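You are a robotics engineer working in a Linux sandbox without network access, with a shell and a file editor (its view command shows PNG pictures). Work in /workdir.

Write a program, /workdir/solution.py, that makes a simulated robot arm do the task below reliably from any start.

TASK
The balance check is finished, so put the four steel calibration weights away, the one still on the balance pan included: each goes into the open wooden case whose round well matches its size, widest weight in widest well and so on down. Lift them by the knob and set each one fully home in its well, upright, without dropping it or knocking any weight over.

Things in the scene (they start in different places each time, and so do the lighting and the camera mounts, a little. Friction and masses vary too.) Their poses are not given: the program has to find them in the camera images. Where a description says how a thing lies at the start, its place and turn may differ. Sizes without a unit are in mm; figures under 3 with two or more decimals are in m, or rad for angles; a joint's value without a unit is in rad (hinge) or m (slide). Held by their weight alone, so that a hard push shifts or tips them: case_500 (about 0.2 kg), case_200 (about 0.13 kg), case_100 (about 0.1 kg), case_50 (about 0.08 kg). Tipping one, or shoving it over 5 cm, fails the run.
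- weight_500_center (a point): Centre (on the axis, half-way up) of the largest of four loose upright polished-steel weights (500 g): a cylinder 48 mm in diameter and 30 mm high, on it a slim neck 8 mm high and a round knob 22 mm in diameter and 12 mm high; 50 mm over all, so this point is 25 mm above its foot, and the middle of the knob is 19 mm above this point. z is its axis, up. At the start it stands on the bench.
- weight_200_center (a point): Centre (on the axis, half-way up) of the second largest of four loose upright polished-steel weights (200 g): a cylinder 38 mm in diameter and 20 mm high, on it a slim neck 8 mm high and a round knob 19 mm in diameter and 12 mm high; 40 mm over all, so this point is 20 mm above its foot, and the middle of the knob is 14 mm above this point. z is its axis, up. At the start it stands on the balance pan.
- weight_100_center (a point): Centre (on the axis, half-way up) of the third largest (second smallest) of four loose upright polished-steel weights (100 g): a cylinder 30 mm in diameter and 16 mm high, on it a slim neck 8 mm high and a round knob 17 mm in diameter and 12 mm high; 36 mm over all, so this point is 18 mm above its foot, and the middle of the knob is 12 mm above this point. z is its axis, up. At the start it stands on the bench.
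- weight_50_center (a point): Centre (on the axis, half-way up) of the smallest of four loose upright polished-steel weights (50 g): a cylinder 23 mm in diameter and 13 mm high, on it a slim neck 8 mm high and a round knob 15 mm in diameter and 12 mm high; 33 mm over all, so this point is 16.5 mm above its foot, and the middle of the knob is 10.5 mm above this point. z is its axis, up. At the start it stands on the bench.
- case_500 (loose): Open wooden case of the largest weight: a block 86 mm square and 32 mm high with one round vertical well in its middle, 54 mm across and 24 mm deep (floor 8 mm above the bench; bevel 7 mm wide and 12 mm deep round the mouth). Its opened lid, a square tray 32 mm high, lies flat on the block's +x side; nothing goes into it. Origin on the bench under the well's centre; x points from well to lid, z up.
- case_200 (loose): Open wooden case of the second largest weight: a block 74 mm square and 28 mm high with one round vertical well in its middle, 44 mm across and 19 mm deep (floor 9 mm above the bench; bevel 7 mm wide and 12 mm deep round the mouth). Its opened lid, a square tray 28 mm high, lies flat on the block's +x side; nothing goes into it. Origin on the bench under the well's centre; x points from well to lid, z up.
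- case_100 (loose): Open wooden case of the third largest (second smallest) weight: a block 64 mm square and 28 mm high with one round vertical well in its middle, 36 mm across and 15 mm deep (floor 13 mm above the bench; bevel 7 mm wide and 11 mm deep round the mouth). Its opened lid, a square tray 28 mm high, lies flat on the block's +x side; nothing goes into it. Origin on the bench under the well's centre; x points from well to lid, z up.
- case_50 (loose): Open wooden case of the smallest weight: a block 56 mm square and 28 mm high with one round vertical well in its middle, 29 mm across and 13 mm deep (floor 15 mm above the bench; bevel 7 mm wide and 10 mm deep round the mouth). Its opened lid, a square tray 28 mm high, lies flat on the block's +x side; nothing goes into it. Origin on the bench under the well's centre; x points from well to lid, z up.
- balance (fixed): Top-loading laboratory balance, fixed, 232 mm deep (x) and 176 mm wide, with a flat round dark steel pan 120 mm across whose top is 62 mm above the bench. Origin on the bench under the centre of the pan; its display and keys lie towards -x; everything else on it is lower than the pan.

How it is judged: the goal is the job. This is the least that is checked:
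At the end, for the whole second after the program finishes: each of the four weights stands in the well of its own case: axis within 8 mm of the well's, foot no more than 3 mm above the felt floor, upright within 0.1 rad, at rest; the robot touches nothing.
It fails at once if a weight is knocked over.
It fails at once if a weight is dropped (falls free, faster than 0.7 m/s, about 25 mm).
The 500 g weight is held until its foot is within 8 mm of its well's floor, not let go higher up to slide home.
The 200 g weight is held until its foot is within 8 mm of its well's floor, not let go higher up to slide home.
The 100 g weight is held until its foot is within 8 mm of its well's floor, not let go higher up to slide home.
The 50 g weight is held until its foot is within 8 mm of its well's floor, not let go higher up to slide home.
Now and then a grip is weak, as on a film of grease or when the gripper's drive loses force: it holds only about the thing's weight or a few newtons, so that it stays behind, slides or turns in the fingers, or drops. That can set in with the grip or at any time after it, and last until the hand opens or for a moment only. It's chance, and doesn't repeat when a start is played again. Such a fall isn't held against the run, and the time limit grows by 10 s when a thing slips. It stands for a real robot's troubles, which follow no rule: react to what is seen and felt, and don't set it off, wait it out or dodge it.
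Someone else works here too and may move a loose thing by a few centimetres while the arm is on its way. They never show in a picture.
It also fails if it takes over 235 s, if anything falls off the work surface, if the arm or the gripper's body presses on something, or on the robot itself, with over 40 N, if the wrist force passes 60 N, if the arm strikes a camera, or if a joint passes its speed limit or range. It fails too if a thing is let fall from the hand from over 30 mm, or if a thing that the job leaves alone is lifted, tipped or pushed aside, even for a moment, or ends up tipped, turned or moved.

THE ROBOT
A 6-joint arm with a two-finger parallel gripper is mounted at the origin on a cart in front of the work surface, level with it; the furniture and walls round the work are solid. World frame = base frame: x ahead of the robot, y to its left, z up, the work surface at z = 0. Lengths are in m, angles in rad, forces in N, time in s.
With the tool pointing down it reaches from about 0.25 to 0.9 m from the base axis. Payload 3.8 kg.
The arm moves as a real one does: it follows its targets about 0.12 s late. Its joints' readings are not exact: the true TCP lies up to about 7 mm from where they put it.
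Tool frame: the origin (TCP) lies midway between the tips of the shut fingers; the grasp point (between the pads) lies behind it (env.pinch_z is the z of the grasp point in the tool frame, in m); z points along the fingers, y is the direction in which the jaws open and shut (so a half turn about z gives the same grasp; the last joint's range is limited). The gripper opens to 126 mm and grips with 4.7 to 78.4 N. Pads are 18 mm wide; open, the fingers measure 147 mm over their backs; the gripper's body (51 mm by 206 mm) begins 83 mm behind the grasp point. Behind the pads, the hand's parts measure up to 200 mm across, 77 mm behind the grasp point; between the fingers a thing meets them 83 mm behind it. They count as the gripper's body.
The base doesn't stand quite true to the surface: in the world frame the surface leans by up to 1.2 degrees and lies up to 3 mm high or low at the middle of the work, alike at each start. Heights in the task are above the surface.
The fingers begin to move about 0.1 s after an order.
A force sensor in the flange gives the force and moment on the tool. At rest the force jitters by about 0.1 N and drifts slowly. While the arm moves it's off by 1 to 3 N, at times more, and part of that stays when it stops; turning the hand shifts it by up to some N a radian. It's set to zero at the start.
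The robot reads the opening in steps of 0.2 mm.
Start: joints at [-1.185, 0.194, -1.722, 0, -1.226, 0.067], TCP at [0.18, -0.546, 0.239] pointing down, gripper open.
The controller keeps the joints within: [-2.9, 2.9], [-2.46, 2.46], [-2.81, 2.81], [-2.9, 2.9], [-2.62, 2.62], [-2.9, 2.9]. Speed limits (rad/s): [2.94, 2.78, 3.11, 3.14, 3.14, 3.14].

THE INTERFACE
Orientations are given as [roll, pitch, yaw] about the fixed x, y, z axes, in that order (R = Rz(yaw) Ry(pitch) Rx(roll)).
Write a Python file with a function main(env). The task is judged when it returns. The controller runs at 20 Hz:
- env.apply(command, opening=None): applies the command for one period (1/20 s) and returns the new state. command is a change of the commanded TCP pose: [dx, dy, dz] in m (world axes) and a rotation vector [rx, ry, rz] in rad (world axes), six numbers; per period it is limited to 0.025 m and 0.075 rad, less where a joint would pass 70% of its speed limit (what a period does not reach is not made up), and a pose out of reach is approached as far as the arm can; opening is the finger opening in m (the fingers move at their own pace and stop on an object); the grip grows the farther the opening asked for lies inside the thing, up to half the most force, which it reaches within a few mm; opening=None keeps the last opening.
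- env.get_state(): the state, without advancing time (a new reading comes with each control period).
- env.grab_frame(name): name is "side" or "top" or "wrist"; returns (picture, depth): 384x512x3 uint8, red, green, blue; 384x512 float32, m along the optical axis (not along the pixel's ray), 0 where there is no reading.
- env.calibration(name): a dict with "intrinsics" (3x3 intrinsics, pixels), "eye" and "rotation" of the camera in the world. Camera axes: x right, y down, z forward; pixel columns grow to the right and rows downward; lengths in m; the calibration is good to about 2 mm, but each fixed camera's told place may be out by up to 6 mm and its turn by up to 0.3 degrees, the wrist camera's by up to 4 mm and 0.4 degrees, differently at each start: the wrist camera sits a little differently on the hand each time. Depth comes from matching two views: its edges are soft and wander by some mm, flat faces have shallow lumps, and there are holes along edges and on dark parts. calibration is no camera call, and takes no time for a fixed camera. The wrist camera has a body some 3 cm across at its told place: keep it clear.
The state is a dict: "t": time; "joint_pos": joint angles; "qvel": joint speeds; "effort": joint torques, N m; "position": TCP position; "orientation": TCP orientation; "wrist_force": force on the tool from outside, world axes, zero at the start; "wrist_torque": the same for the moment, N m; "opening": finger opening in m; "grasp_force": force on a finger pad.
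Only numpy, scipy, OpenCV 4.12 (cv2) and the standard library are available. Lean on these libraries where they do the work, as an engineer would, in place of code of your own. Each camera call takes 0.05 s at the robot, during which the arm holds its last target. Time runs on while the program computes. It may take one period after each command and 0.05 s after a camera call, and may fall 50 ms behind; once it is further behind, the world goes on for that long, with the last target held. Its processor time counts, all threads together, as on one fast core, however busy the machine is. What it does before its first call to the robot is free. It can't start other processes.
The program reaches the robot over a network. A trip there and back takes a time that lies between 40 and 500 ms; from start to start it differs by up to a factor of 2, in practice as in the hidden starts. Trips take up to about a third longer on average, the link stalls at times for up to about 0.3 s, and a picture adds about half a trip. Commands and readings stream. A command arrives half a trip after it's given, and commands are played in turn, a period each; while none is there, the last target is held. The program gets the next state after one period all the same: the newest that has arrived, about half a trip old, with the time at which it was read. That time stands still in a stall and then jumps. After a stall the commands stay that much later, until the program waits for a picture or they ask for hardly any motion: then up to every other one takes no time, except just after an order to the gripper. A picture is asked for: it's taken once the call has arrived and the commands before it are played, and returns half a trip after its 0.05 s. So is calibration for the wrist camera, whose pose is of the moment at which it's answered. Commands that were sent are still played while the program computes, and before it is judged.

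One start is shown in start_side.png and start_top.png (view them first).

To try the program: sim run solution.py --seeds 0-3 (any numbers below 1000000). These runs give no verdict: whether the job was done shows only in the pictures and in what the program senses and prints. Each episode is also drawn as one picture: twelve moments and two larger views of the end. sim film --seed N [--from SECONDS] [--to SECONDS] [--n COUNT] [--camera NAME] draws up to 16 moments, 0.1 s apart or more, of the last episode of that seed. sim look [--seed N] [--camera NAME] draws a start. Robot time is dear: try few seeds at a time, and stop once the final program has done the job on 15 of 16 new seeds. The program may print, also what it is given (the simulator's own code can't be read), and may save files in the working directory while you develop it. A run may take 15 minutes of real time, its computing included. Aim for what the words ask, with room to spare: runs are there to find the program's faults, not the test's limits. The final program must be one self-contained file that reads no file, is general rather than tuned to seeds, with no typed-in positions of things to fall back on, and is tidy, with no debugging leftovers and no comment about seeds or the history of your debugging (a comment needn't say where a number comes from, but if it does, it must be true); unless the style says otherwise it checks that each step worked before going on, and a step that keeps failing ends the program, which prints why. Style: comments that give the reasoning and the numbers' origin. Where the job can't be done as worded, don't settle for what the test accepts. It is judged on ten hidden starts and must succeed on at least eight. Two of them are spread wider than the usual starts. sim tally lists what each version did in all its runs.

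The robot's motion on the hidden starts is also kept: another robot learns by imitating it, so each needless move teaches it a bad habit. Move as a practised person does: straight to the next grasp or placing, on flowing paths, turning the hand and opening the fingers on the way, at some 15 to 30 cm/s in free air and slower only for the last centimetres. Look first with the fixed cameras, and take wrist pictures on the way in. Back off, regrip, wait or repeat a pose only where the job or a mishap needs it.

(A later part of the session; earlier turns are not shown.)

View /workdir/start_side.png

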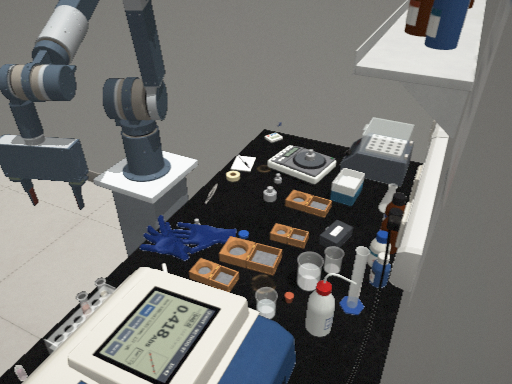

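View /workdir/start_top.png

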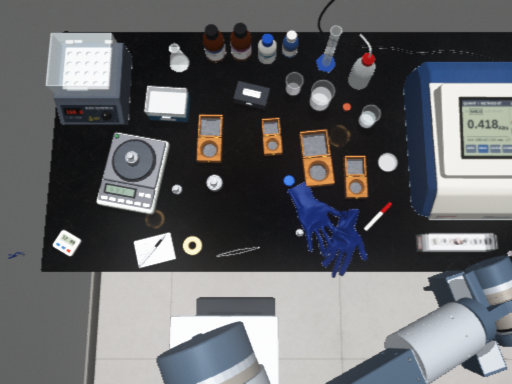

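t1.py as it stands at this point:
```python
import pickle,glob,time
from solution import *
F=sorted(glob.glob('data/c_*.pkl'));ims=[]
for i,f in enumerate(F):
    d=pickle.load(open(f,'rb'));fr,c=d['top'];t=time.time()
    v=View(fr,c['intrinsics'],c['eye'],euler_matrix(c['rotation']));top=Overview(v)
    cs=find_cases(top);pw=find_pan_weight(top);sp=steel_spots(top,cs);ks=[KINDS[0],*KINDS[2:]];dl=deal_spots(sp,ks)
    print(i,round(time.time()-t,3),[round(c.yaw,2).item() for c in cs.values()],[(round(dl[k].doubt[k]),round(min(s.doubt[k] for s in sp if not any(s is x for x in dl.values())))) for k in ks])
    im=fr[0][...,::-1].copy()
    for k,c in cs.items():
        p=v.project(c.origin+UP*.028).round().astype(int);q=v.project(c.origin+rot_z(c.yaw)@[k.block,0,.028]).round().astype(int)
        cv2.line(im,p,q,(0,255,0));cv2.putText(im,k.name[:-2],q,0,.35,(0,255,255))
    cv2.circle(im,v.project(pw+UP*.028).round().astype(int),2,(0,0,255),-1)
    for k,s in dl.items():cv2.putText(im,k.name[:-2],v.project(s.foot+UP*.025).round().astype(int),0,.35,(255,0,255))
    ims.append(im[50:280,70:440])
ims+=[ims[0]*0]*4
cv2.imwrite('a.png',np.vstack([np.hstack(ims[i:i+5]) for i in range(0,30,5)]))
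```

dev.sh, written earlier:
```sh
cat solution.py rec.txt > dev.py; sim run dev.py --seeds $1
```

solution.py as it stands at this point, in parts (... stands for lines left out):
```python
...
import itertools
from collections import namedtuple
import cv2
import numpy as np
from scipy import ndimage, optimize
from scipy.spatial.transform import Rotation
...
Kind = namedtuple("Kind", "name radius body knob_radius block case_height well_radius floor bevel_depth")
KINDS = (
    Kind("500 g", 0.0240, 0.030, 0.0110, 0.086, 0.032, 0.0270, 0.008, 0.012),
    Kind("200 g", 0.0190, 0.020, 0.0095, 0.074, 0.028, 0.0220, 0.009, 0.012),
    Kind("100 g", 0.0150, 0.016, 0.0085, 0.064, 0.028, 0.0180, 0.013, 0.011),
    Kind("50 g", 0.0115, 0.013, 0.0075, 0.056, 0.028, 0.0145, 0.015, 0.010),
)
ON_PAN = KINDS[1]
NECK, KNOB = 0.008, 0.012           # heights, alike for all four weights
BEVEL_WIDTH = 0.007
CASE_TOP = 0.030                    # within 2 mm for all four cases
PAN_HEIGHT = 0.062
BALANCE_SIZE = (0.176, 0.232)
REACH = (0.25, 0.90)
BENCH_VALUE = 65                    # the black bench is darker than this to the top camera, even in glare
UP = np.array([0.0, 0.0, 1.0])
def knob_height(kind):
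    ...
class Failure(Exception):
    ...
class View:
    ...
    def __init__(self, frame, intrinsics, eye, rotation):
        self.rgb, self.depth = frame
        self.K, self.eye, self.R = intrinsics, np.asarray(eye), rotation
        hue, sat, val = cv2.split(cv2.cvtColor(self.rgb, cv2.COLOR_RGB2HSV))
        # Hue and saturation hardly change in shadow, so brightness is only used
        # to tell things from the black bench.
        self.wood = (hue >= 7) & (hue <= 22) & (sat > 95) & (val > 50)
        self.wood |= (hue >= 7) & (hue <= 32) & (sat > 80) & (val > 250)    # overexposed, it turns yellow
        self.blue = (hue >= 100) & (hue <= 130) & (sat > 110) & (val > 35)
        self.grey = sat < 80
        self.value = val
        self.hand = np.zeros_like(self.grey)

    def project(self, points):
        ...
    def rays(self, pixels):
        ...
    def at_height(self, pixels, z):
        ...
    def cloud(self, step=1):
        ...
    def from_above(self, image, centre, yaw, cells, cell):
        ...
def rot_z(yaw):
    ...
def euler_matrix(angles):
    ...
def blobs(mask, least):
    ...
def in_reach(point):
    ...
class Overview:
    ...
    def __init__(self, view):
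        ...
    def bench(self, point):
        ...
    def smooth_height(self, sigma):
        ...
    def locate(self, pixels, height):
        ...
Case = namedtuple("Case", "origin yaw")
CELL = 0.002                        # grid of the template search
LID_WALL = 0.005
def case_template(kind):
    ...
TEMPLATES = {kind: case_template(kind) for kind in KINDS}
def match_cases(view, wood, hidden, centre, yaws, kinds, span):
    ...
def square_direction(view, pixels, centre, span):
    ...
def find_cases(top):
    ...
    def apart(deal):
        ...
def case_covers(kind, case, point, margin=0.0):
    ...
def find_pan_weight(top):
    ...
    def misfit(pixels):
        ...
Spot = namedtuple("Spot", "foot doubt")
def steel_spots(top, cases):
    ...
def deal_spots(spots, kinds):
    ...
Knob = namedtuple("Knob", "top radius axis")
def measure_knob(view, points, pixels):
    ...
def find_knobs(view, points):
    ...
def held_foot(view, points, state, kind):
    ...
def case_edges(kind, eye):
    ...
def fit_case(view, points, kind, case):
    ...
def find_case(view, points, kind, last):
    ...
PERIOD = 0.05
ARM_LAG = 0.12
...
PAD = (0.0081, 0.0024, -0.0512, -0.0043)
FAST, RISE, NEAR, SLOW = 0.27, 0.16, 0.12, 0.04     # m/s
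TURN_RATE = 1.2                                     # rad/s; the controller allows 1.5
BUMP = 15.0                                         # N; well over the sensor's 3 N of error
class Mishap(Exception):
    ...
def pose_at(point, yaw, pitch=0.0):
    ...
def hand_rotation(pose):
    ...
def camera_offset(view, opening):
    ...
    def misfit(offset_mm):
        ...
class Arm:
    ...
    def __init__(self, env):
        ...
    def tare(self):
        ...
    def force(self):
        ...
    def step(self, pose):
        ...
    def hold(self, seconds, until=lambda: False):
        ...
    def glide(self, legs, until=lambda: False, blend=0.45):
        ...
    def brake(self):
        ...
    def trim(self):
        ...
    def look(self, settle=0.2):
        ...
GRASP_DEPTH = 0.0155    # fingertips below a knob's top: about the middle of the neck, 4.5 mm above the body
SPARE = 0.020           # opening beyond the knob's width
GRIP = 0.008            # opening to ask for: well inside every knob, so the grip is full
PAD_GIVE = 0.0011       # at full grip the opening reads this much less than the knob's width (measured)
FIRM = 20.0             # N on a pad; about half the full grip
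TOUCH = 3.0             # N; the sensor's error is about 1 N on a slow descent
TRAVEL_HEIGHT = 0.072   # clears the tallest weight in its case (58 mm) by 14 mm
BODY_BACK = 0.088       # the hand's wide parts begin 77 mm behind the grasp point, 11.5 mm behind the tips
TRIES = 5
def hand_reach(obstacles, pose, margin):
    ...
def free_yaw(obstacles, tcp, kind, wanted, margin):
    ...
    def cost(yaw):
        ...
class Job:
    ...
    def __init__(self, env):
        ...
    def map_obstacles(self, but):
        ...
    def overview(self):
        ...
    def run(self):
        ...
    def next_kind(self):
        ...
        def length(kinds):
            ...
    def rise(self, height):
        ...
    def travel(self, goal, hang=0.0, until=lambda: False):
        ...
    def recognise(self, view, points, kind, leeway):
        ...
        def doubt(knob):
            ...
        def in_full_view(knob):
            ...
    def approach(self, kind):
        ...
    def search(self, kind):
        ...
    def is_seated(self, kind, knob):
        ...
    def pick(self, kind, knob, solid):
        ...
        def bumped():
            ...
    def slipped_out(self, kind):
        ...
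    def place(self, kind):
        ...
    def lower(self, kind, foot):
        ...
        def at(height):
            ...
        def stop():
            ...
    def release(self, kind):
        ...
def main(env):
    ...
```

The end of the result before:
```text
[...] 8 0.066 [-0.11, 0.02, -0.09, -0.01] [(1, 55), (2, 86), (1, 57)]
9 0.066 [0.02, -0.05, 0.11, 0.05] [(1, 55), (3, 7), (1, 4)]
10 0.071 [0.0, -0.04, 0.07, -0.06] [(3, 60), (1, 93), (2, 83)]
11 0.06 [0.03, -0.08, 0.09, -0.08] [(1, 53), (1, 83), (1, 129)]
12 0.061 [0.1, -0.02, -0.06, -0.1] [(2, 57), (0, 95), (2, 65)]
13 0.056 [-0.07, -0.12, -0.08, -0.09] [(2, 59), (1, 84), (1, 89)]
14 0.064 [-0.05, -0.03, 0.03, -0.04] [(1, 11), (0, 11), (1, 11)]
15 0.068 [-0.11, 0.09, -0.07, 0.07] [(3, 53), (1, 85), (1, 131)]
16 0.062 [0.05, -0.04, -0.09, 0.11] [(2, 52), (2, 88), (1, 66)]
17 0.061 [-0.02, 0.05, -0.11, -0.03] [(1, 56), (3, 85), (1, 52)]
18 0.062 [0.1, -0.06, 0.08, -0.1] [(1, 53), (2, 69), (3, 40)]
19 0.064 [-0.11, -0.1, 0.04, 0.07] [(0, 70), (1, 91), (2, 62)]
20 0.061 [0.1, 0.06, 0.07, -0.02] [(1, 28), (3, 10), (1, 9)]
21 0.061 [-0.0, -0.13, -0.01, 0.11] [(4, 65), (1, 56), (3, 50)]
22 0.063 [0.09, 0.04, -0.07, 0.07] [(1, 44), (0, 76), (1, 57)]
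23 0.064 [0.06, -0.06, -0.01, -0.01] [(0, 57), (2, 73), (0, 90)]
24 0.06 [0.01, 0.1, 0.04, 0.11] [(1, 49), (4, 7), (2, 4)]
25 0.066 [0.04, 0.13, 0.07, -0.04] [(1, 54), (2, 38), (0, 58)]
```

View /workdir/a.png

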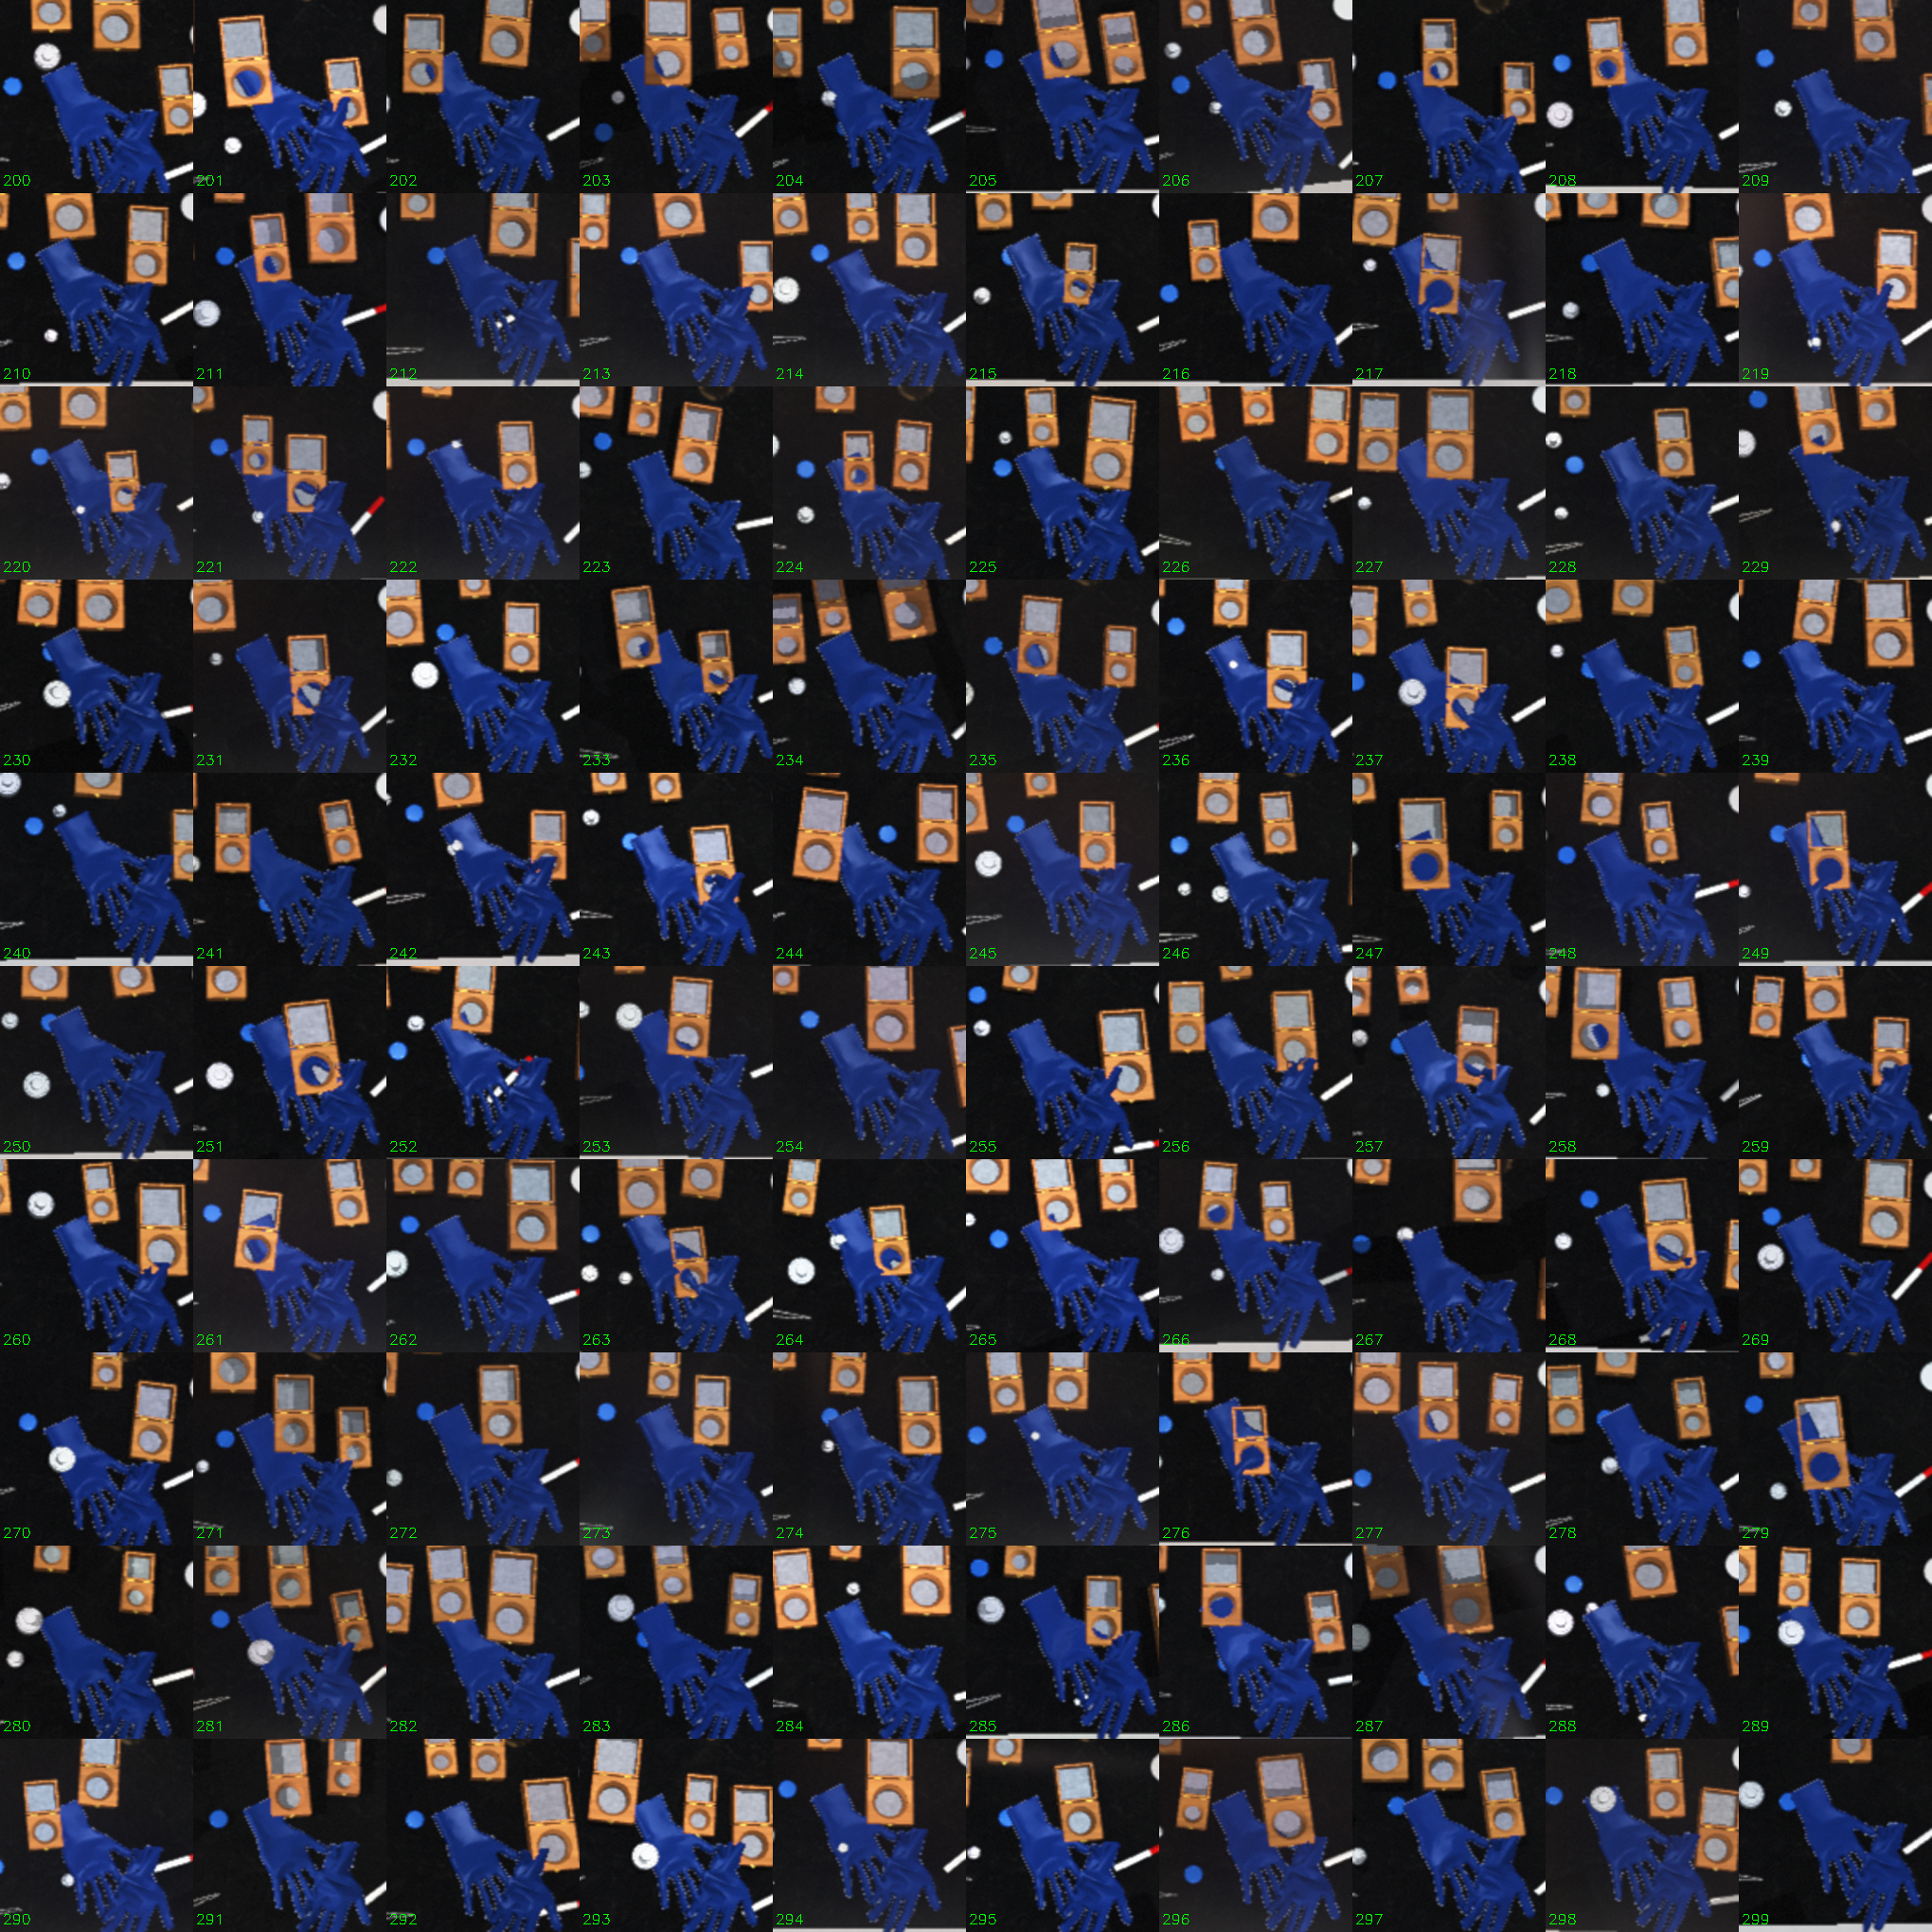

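```bash
cd /workdir; sed -i 's/self.grey = sat < 80/self.grey = sat < 70/' solution.py; python3 t1.py | sed -n '10p;25p'; for s in 243 263 294 285; do sh dev.sh $s; done
```

```text
9 0.057 [0.02, -0.05, 0.11, 0.05] [(1, 57), (3, 81), (1, 125)]
24 0.063 [0.01, 0.1, 0.04, 0.11] [(1, 54), (4, 90), (2, 51)]
seed 243: ran (43.79 s, 0.07 s of it while the program computed)
  peaks (forces smoothed over 0.04 s; joint_speed as a share of its limit): {'wrist_N': 20.16, 'joint_speed': 0.23}
  printed:
       knob 50 g [ 9.12  2.35 -3.17] 7.0 [-0.03 -0.    1.  ] track [0. 0. 0.]
       grasp 7.1833 0.013847 39.22148734331131 [0.75 0.64 0.36] [ 0.75  0.2  -0.6 ] 0.0 0.0
       foot [-1.28  0.    0.38] 39.19992819428444
       case [10.58 -6.65 -1.54] 0.01 0.0 track [-0.22  0.    0.01]
       touch True 12.025 [ 0.13  0.07 -0.22] [ 0.   0.  -0.5] [0.26 0.71 8.08]
       seated [(array([-0.17,  0.24, -0.29]), 7.1, array([ 0.03, -0.02,  1.  ]))]
    12.9 s: the 50 g weight is in its well
       knob 100 g [10.24 -2.34 -2.66] 7.9 [0.02 0.05 1.  ] track [ 0.02  0.11 -0.1 ]
       grasp 16.875 0.015889999999999998 39.20304536819458 [0.46 0.04 0.27] [ 0.24 -0.4   0.59] 0.0 0.0
       foot [0.6  0.   0.09] 39.20039255172014
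       case [11.19 -3.09 -3.04] -0.0 0.0 track [0.21 0.34 0.56]
       touch True 20.45 [ 0.22 -0.07  0.75] [-0.   0.  -0.5] [-1.87 -1.32 16.44]
       seated [(array([-0.22,  0.57,  0.42]), 8.0, array([0.03, 0.04, 1.  ]))]
    21.3 s: the 100 g weight is in its well
       knob 500 g [ 6.47 -0.56 -3.17] 10.1 [-0.    0.04  1.  ] track [-0.15 -0.01 -0.38]
       grasp 25.3167 0.021110999999999998 39.209367111325264 [0.35 0.06 0.13] [ 0.07  1.05 -1.59] 0.0 0.0
       foot [ 0.78  0.   -0.29] 39.200277887284756
       case [11.03  1.53 -4.11] 0.01 0.0 track [-0.81 -0.23 -0.2 ]
       touch True 29.15 [-0.06  1.05  1.35] [ 0.  -0.  -0.5] [-1.39 -0.72 12.63]
       seated [(array([-0.03,  0.54,  0.59]), 10.8, array([-0.,  0.,  1.]))]
    30.0 s: the 500 g weight is in its well
       knob 200 g [ 3.38  0.83 -3.11] 9.1 [-0.    0.04  1.  ] track [-0.05 -0.28 -0.28]
       grasp 34.5083 0.017932999999999998 39.20774392783642 [0.24 0.51 0.28] [-0.41  0.42  0.51] 0.0 0.0
       foot [0.   0.   0.65] 39.200267381966114
       case [ 5.23 -9.86 -1.  ] 0.01 0.0 track [-0.29  0.09 -0.26]
       touch True 40.45 [-0.08 -0.16 -0.17] [ 0.   0.  -0.5] [-0.89  1.51 13.59]
       seated [(array([-0.58,  0.11, -0.21]), 9.1, array([0.01, 0.03, 1.  ])), (array([ -9.28, 159.02, -49.89]), 6.9, array([0.02, 0.02, 1.  ]))]
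    41.3 s: the 200 g weight is in its well
    data/r_227007383.pkl
seed 243 drawn, picture: /workdir/pics/film_39_243.png
1 run
seed 263: ran (45.98 s, 0.06 s of it while the program computed)
  peaks (forces smoothed over 0.04 s; joint_speed as a share of its limit): {'wrist_N': 15.76, 'joint_speed': 0.21}
  printed:
       knob 100 g [ 4.42 -6.67  9.86] 8.4 [0.03 0.03 1.  ] track [0. 0. 0.]
       grasp 6.375 0.015889999999999998 39.210237599909306 [1.23 1.13 0.37] [ 0.17 -0.8  -1.2 ] 0.0 0.0
       foot [-1.47  0.    0.39] 39.20008309185505
       case [ 0.75 -8.57 10.72] 0.01 -0.7 track [-0.22 -0.14 -0.1 ]
       touch True 10.4083 [-0.19 -0.46 -0.27] [ 0.   0.  -0.5] [-0.79  0.12  3.43]
       seated [(array([ 56.76,  -9.63, -63.3 ]), 8.6, array([-0.11,  0.96,  0.27])), (array([-0.15, -0.46, -0.27]), 8.0, array([0.02, 0.  , 1.  ])), (array([-46.32,  58.89, -49.38]), 5.7, array([-0.07,  0.5 ,  0.86]))]
    11.3 s: the 100 g weight is in its well
       knob 50 g [ 4.2  -7.22  9.67] 7.3 [-0.01  0.02  1.  ] track [-0.03 -0.34  0.11]
       grasp 15.05 0.013847 39.221406653523445 [ 0.49 -0.22  0.24] [ 0.56  0.33 -0.3 ] -0.5235987755982989 0.0
       foot [-0.13  0.    0.07] 39.20005761086941
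       case [ 5.73 -5.19 11.42] -0.0 -0.17 track [ 0.01 -0.48  0.3 ]
       touch True 20.4417 [ 0.01  0.19 -1.09] [ 0.    0.   -1.95] [0.12 0.49 8.4 ]
       seated [(array([-0.08, -0.09, -1.47]), 6.7, array([0.03, 0.02, 1.  ]))]
    21.3 s: the 50 g weight is in its well
       knob 500 g [ 2.89 -4.95  9.77] 10.3 [ 0.03 -0.01  1.  ] track [ 0.03 -0.36 -0.22]
       grasp 25.125 0.020884 39.208293221890926 [0.35 0.45 0.18] [ 1.31  0.56 -1.21] 0.0 0.0
       foot [0.   0.   0.08] 39.199971444904804
       case [ 3.74 -7.88 11.25] 0.01 0.0 track [-0.21  0.07 -0.04]
       touch True 30.1667 [-0.14  0.14 -0.72] [ 0.    0.   -0.59] [-1.21 -0.49  3.03]
       seated [(array([ 0.08,  0.24, -0.72]), 10.5, array([-0.  ,  0.02,  1.  ]))]
    31.1 s: the 500 g weight is in its well
       knob 200 g [ 0.53 -2.48 10.96] 8.8 [ 0.05 -0.03  1.  ] track [-0.31  0.05 -0.21]
       grasp 36.0583 0.017932999999999998 39.2093363776803 [0.21 0.43 0.26] [-0.25  0.26 -0.1 ] 0.0 0.0
       foot [-1.09  0.    0.56] 39.199899807572365
       case [  5.53 -10.59  11.78] 0.0 0.0 track [-0.32  0.07  0.39]
       touch True 42.5917 [ 0.   -0.08 -0.9 ] [ 0.    0.   -1.86] [ 0.28 -0.64  3.14]
       seated [(array([ 0.21,  0.03, -1.38]), 9.3, array([0.01, 0.01, 1.  ]))]
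    43.5 s: the 200 g weight is in its well
    data/r_227048646.pkl
seed 263 drawn, picture: /workdir/pics/film_40_263.png
1 run
seed 294: ran (42.47 s, 0.07 s of it while the program computed)
  peaks (forces smoothed over 0.04 s; joint_speed as a share of its limit): {'wrist_N': 8.59, 'joint_speed': 0.22}
  printed:
       knob 100 g [10.28  3.33  5.06] 8.4 [-0.01 -0.02  1.  ] track [0. 0. 0.]
       grasp 5.8167 0.016117 39.53544840216637 [1.28 0.22 0.44] [-0.4   0.16  0.56] 0.0 0.0
       foot [-0.1   0.    0.71] 39.1984548792243
       case [15.91  5.08  5.52] 0.01 0.0 track [-0.2  -0.11  0.06]
       touch True 9.9583 [ 0.06  0.42 -0.4 ] [ 0.   0.  -0.5] [-0.34  0.18  3.57]
       seated [(array([ 0.31,  0.89, -0.47]), 8.1, array([0.02, 0.03, 1.  ]))]
    10.8 s: the 100 g weight is in its well
       knob 200 g [7.54 8.1  6.85] 8.9 [ 0.01 -0.02  1.  ] track [-0.12 -0.13 -0.18]
       grasp 15.7833 0.017932999999999998 39.418254643678665 [0.46 0.4  0.52] [-0.09 -0.18 -0.62] 0.0 0.0
       foot [-0.  0.  1.] 39.20640651136637
       case [16.04  7.59  5.78] 0.0 0.0 track [-0.01  0.02 -0.21]
       touch True 20.075 [-0.04  0.03 -0.39] [-0.   0.  -0.5] [-0.99 -1.16  8.58]
       seated [(array([-0.13,  0.54, -0.46]), 8.9, array([0.01, 0.  , 1.  ]))]
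    20.9 s: the 200 g weight is in its well
       knob 50 g [11.28  8.82  5.59] 7.1 [ 0.05 -0.    1.  ] track [-0.08  0.03 -0.22]
       grasp 24.6083 0.014074 39.456977220252156 [0.49 0.22 0.29] [ 0.5   0.44 -0.63] 0.0 0.0
       foot [1.06 0.   0.42] 39.201927334070206
       case [15.19  5.82  5.37] 0.0 0.17 track [-0.28 -0.14 -0.05]
       touch True 28.8417 [ 0.13  0.07 -0.21] [ 0.  -0.  -0.5] [-1.1  -0.48  7.45]
       seated [(array([-0.6 ,  0.36, -0.17]), 6.9, array([0.03, 0.03, 1.  ])), (array([-30.18, 109.44, -19.48]), 4.6, array([ 0.05, -0.27,  0.96])), (array([-29.5 , 123.36,   0.15]), 8.5, array([ 0.04, -0.06,  1.  ]))]
    29.7 s: the 50 g weight is in its well
       knob 500 g [10.42  4.34  4.72] 10.6 [-0.04  0.01  1.  ] track [-0.22  0.05 -0.38]
       grasp 33.5167 0.021338 21.214630901813507 [ 0.51 -0.09  0.28] [-0.33  6.87  0.46] 0.0 0.0
       foot [1.55 0.   0.02] 39.19993545860052
       case [15.8   0.55  6.1 ] -0.0 0.0 track [0.22 0.39 0.21]
       touch True 39.1667 [ 0.43 -0.31 -0.87] [ 0.    0.   -2.13] [-0.65  1.65  7.18]
       seated [(array([ -0.73, 164.92, -60.65]), 8.1, array([0.03, 0.13, 0.99])), (array([-0.06,  0.32, -1.43]), 10.3, array([-0.01, -0.  ,  1.  ]))]
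    40.0 s: the 500 g weight is in its well
    data/r_227088456.pkl
seed 294 drawn, picture: /workdir/pics/film_41_294.png
1 run
seed 285: ran (40.62 s, 0.07 s of it while the program computed)
  peaks (forces smoothed over 0.04 s; joint_speed as a share of its limit): {'wrist_N': 12.9, 'joint_speed': 0.23}; upsets: ['weight_500 was moved 24 mm at 3.0 s']
  printed:
       knob 100 g [9.15 5.24 4.62] 8.2 [-0.05 -0.01  1.  ] track [0. 0. 0.]
       grasp 6.1417 0.015889999999999998 39.21031203120947 [0.96 0.56 0.29] [ 0.3   0.14 -0.01] 0.0 0.0
       foot [-1.24  0.    0.06] 39.200189262628555
       case [ 6.12 -1.21  5.53] -0.0 0.17 track [ 0.18  0.62 -0.06]
       touch True 10.4417 [ 0.09 -0.25 -0.15] [-0.   0.  -0.5] [-0.56  0.6  10.87]
       seated [(array([ 17.86, 153.11, -49.57]), 6.6, array([-0.04,  0.03,  1.  ])), (array([-0.16,  0.07, -0.07]), 8.3, array([0.02, 0.01, 1.  ])), (array([-75.19,   0.99, -47.81]), 4.5, array([-0.17, -0.07,  0.98]))]
    11.2 s: the 100 g weight is in its well
       knob 200 g [5.3  2.71 5.84] 8.8 [0.04 0.02 1.  ] track [-0.27 -0.3  -0.11]
       grasp 16.4333 0.017932999999999998 39.20879356563091 [0.37 0.24 0.39] [ 0.21 -0.31 -2.11] 0.0 0.0
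       foot [-0.34  0.    0.57] 39.20004241168499
       case [11.65  7.21  5.58] 0.03 0.0 track [-0.45 -0.29 -0.22]
       touch True 20.325 [-0.02 -0.06  0.05] [ 0.   0.  -0.5] [-0.44 -0.21  6.01]
       seated [(array([-0.4 ,  0.1 , -0.05]), 9.5, array([ 0.02, -0.01,  1.  ]))]
    21.1 s: the 200 g weight is in its well
       knob 50 g [9.6  7.5  4.73] 7.1 [-0.01 -0.03  1.  ] track [ 0.04 -0.02 -0.09]
       grasp 24.5 0.013847 39.296665750443935 [0.46 0.09 0.3 ] [-0.17 -0.14 -0.14] 0.0 0.0
       foot [ 0.06  0.   -0.05] 39.1995757073164
       case [9.89 4.22 5.21] -0.02 0.0 track [-0.43  0.35 -0.3 ]
       touch True 28.5583 [ 0.15 -0.37  0.2 ] [-0.  -0.  -0.5] [-0.12  0.04  6.33]
       seated [(array([-0.  , -0.13,  0.02]), 7.5, array([ 0.03, -0.01,  1.  ]))]
    29.3 s: the 50 g weight is in its well
       knob 500 g [ 10.81 -19.55   4.69] 10.3 [0.01 0.02 1.  ] track [-0.07  0.02 -0.29]
       grasp 32.8417 0.021110999999999998 39.20852534472942 [ 0.4  -0.41  0.27] [ 0.51  0.54 -0.77] 0.0 0.0
       foot [ 0.17  0.   -0.31] 39.19958867132664
       case [ 8.07 -4.97  5.95] 0.0 -0.35 track [-0.33  0.06 -0.06]
       touch True 37.4833 [-0.22 -0.15 -0.02] [ 0.   0.  -0.5] [-1.19  1.02 13.21]
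       seated [(array([ 23.98,  -7.47, -28.8 ]), 5.3, array([ 0.87, -0.33,  0.37])), (array([-44.67, -97.99, -45.8 ]), 4.8, array([0.13, 0.89, 0.45])), (array([-0.3 ,  0.27, -0.16]), 11.0, array([0., 0., 1.])), (array([ -2.98, 168.83, -54.5 ]), 5.9, array([ 0.26, -0.1 ,  0.96]))]
    38.2 s: the 500 g weight is in its well
    data/r_227124105.pkl
seed 285 drawn, picture: /workdir/pics/film_42_285.png
1 run
```

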